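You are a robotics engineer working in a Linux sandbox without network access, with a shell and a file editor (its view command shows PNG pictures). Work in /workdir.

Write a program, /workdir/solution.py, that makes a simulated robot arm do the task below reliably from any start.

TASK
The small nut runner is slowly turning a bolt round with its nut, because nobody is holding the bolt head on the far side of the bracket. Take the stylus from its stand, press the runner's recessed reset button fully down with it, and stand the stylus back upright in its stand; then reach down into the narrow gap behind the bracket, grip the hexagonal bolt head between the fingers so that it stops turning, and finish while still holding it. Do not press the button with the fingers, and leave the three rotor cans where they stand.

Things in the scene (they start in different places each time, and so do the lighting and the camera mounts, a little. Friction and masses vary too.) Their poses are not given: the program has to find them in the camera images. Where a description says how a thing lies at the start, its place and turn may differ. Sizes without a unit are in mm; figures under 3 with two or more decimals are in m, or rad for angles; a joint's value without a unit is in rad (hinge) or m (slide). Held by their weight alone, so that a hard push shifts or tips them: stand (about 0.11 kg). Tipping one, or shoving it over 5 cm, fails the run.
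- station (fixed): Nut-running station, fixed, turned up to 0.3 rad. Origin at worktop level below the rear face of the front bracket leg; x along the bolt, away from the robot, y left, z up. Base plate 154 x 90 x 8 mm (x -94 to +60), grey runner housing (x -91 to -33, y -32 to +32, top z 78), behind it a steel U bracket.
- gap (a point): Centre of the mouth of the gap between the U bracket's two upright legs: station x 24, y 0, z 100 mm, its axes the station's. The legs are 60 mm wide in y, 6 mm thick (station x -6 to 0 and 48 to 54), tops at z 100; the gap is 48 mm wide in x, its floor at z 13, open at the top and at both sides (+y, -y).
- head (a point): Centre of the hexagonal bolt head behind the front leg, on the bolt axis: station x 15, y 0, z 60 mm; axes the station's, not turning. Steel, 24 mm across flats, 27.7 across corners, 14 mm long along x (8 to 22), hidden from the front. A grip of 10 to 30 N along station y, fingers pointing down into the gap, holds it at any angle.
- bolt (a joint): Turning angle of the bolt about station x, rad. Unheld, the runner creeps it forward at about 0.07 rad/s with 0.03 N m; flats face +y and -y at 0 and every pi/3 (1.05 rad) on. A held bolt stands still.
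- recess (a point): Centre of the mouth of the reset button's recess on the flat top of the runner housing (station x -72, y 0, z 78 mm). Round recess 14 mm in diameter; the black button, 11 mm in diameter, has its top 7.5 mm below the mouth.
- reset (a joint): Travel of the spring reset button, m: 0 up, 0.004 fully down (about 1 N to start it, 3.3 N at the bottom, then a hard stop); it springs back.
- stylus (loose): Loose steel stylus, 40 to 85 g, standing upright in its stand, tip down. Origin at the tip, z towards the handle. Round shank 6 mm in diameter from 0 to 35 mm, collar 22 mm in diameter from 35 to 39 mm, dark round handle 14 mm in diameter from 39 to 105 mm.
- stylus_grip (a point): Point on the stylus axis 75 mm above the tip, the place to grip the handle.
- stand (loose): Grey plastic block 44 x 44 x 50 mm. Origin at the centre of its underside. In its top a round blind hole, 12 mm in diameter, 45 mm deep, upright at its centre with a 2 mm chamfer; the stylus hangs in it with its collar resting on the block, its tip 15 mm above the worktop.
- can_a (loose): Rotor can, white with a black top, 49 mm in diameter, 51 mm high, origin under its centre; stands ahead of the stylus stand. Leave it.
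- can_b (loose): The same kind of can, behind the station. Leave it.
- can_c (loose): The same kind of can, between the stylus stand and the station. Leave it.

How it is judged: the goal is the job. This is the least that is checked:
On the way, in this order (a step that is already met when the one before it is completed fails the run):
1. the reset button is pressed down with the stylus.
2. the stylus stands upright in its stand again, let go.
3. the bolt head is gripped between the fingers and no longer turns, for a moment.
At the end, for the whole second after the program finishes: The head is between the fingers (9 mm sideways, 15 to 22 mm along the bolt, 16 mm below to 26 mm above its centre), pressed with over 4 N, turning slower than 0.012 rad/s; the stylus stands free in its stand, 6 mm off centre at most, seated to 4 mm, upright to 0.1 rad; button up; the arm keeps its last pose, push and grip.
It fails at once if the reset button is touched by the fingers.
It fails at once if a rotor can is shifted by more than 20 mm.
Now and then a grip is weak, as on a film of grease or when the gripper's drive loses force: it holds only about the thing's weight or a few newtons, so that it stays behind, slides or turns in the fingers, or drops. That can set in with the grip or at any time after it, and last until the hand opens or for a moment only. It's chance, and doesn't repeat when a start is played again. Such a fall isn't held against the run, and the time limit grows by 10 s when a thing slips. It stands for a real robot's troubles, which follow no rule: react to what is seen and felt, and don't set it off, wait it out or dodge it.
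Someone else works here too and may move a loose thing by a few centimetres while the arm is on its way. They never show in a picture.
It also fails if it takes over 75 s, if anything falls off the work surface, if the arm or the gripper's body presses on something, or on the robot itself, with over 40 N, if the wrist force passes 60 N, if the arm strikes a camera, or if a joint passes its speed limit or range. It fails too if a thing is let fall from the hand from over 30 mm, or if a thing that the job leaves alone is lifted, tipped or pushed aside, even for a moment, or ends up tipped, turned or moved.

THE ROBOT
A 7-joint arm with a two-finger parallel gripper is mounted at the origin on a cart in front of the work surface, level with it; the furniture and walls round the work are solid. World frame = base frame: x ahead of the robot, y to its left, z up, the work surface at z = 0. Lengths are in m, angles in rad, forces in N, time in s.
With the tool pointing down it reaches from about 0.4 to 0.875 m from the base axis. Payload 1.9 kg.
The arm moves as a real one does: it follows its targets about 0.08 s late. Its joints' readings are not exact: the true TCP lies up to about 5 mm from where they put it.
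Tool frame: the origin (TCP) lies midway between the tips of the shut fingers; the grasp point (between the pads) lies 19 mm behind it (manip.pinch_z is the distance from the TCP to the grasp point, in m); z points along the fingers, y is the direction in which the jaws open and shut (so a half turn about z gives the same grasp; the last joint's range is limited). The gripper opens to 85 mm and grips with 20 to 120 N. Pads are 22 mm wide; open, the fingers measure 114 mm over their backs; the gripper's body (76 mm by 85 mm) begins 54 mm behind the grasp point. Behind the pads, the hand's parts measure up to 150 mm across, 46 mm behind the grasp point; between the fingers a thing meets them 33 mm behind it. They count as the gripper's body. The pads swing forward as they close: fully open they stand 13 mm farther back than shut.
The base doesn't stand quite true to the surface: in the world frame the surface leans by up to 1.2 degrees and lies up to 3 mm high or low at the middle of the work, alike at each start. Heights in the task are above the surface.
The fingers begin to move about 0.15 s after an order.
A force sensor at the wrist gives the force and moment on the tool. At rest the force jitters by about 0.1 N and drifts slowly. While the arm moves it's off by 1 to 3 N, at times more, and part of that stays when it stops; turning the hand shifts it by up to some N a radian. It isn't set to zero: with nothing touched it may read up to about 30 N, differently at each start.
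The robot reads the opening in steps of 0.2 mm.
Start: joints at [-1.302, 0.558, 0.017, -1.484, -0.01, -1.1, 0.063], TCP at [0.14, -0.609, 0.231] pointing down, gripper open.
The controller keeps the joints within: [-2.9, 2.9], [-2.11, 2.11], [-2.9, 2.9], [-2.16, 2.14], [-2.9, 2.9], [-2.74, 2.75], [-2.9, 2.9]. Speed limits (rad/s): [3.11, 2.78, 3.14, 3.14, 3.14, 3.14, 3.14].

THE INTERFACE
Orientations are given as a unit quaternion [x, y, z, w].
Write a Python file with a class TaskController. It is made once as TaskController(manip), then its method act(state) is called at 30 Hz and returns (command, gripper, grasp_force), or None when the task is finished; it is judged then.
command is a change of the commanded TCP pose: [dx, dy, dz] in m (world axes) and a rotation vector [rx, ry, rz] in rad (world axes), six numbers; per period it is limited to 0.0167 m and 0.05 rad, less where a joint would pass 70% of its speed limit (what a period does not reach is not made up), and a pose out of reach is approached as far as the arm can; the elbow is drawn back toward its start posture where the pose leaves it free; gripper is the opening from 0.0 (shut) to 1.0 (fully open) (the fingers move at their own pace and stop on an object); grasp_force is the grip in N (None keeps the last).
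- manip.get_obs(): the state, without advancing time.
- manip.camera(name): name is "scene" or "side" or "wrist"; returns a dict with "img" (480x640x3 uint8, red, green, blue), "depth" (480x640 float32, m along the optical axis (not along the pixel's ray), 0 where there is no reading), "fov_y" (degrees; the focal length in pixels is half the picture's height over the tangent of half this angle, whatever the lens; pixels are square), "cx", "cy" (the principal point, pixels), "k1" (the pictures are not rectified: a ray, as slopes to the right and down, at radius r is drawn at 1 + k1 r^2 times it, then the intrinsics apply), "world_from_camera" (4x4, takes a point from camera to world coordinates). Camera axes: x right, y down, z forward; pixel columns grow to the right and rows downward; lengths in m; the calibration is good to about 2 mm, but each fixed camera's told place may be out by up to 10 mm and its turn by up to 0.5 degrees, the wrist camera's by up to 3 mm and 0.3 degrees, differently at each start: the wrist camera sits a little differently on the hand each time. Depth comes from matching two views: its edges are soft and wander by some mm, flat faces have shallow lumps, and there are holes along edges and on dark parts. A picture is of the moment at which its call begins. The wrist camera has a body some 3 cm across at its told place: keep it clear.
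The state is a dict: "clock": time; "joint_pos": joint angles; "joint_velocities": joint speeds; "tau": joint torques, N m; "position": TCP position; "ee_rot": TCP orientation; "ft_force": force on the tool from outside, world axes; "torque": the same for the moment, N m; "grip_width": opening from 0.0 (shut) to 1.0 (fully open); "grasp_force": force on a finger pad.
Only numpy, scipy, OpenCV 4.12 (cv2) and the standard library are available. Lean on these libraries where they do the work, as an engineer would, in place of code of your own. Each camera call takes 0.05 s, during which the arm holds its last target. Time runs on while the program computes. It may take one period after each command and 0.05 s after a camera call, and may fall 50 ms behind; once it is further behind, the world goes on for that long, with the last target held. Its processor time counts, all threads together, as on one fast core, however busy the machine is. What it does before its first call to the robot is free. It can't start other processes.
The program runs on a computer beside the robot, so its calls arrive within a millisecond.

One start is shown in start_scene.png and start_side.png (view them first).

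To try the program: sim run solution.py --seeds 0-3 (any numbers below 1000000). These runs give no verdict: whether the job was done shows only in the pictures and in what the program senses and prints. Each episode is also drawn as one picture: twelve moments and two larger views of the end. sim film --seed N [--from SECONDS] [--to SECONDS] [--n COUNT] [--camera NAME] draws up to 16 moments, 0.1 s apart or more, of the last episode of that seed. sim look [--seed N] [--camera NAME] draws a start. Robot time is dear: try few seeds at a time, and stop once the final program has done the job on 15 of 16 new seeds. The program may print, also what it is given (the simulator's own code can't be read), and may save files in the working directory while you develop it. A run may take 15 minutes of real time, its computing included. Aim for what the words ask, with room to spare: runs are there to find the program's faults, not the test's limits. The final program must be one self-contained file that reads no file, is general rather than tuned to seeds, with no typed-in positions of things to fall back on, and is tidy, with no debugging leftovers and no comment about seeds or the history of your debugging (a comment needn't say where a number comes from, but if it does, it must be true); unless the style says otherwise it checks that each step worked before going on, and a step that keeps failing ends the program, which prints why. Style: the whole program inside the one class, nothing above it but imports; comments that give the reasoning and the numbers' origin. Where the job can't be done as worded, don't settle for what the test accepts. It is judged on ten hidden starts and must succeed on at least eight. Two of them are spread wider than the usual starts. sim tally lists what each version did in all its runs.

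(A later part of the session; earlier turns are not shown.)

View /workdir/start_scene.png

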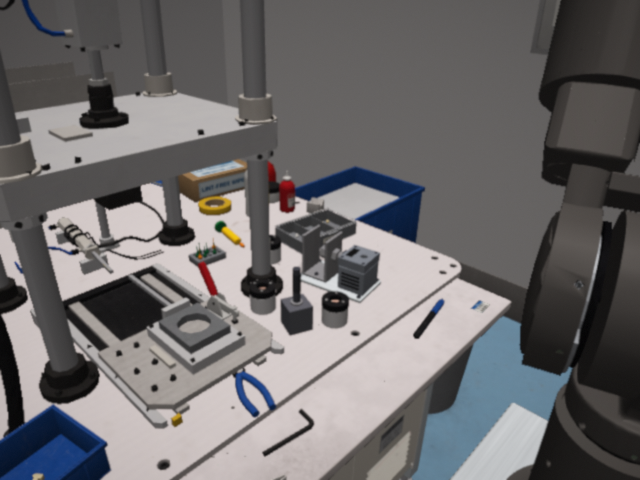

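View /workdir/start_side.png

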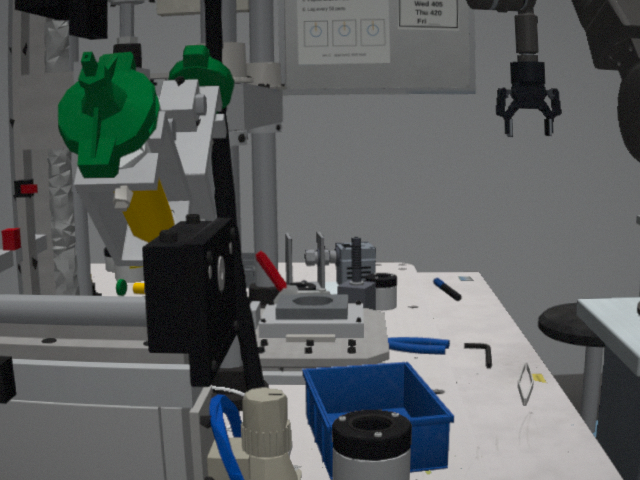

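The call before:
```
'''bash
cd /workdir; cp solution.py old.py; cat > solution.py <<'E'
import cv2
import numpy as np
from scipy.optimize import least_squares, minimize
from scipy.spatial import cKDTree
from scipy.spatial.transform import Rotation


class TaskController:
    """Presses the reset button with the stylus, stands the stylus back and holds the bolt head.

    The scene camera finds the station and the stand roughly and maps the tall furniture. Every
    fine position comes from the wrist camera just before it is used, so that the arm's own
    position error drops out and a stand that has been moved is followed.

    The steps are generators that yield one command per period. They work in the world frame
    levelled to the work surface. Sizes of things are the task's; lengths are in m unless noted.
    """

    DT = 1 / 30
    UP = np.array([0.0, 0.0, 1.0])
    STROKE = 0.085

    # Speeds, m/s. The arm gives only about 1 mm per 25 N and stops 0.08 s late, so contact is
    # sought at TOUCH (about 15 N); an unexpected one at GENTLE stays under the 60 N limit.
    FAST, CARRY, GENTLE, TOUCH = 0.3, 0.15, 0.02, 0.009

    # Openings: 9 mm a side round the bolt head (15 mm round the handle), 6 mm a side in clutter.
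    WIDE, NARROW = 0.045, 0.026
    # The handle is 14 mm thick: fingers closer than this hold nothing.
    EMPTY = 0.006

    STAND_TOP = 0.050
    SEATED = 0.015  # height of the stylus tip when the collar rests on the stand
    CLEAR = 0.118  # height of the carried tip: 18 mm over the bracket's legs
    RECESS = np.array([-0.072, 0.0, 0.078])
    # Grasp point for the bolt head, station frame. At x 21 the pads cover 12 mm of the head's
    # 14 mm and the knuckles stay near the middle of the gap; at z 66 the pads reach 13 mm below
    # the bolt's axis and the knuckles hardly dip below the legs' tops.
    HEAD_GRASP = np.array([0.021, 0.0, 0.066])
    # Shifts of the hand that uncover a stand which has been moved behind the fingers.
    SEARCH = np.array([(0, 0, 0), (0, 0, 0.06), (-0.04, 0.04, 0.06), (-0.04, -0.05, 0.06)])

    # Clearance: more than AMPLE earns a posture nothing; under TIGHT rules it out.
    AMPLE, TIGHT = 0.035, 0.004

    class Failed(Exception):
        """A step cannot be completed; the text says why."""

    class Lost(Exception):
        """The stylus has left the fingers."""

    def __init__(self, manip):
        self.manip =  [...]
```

```text
0.80/0.57 0.82/0.53 0.79/0.50 0.77/0.46 0.68/0.45 0.76/0.60 0.83/0.44 0.72/0.59 0.84/0.55 0.77/0.54 0.80/0.61 0.73/0.57 0.78/0.60 0.80/0.47 0.83/0.59 0.75/0.48 0.64/0.51 0.73/0.57 0.74/0.52 0.73/0.49 seed 11: ran (40.16 s, 0.53 s of it while the program computed)
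  peaks (forces smoothed over 0.04 s; joint_speed as a share of its limit): {'wrist_N': 18.19, 'joint_speed': 0.41}
  printed:
    ID 64191
    17.4 s: pushed with 15 N, tip 12.7 mm down the recess.
    free rate 0.041318465
    38.8 s: the bolt is held with 26 N and turns 0.000 rad/s.
    Done at 38.8 s: button pressed, stylus in its stand, bolt held.
    planned [35, 34, 35, 35, 35, 35, 35, 32] actual arm room 32 min contrast 0.65 roll 0.35 [ 0.0033 -0.0011 -0.0017]
seed 12: ran (33.83 s, 0.38 s of it while the program computed)
  peaks (forces smoothed over 0.04 s; joint_speed as a share of its limit): {'wrist_N': 7.4, 'joint_speed': 0.21}
  printed:
    ID 32723
    17.4 s: pushed with 3 N, tip 12.4 mm down the recess.
    24.2 s: pushed with 3 N, tip 12.0 mm down the recess.
    31.2 s: pushed with 8 N, tip 12.5 mm down the recess.
    Stopped at 32.5 s: the button did not go fully down in three presses.
    planned [35, 35, 35, 35, 35, 35] actual arm room 33 min contrast 0.61 roll 0.01 [-0.0002 -0.0003  0.0015]
seed 13: ran (55.23 s, 0.72 s of it while the program computed)
  peaks (forces smoothed over 0.04 s; joint_speed as a share of its limit): {'wrist_N': 19.23, 'joint_speed': 0.4}
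  printed:
    ID 19934
    10.6 s: the grip on the stylus is weak or has slipped.
    33.0 s: pushed with 13 N, tip 12.9 mm down the recess.
    free rate 0.008517124
    53.8 s: the bolt is held with 25 N and turns 0.001 rad/s.
    Done at 53.8 s: button pressed, stylus in its stand, bolt held.
    planned [35, 35, 35, 35, 35, 35, 35, 35, 35, 35, 35, 10] actual arm room 20 min contrast 0.64 roll 0.25 [ 0.0008 -0.0019  0.0019]
seed 14: ran (30.11 s, 0.61 s of it while the program computed)
  peaks (forces smoothed over 0.04 s; joint_speed as a share of its limit): {'wrist_N': 16.31, 'joint_speed': 0.4}
  printed:
    ID 52980
    16.5 s: pushed with 13 N, tip 12.2 mm down the recess.
    Stopped at 28.6 s: no posture keeps the arm clear of the furniture.
    planned [35, 23, 31, 35, 35, 35, 35] actual arm room 19 min contrast 0.59 roll -0.00 [ 0.0023 -0.0009  0.0006]
4 run
```

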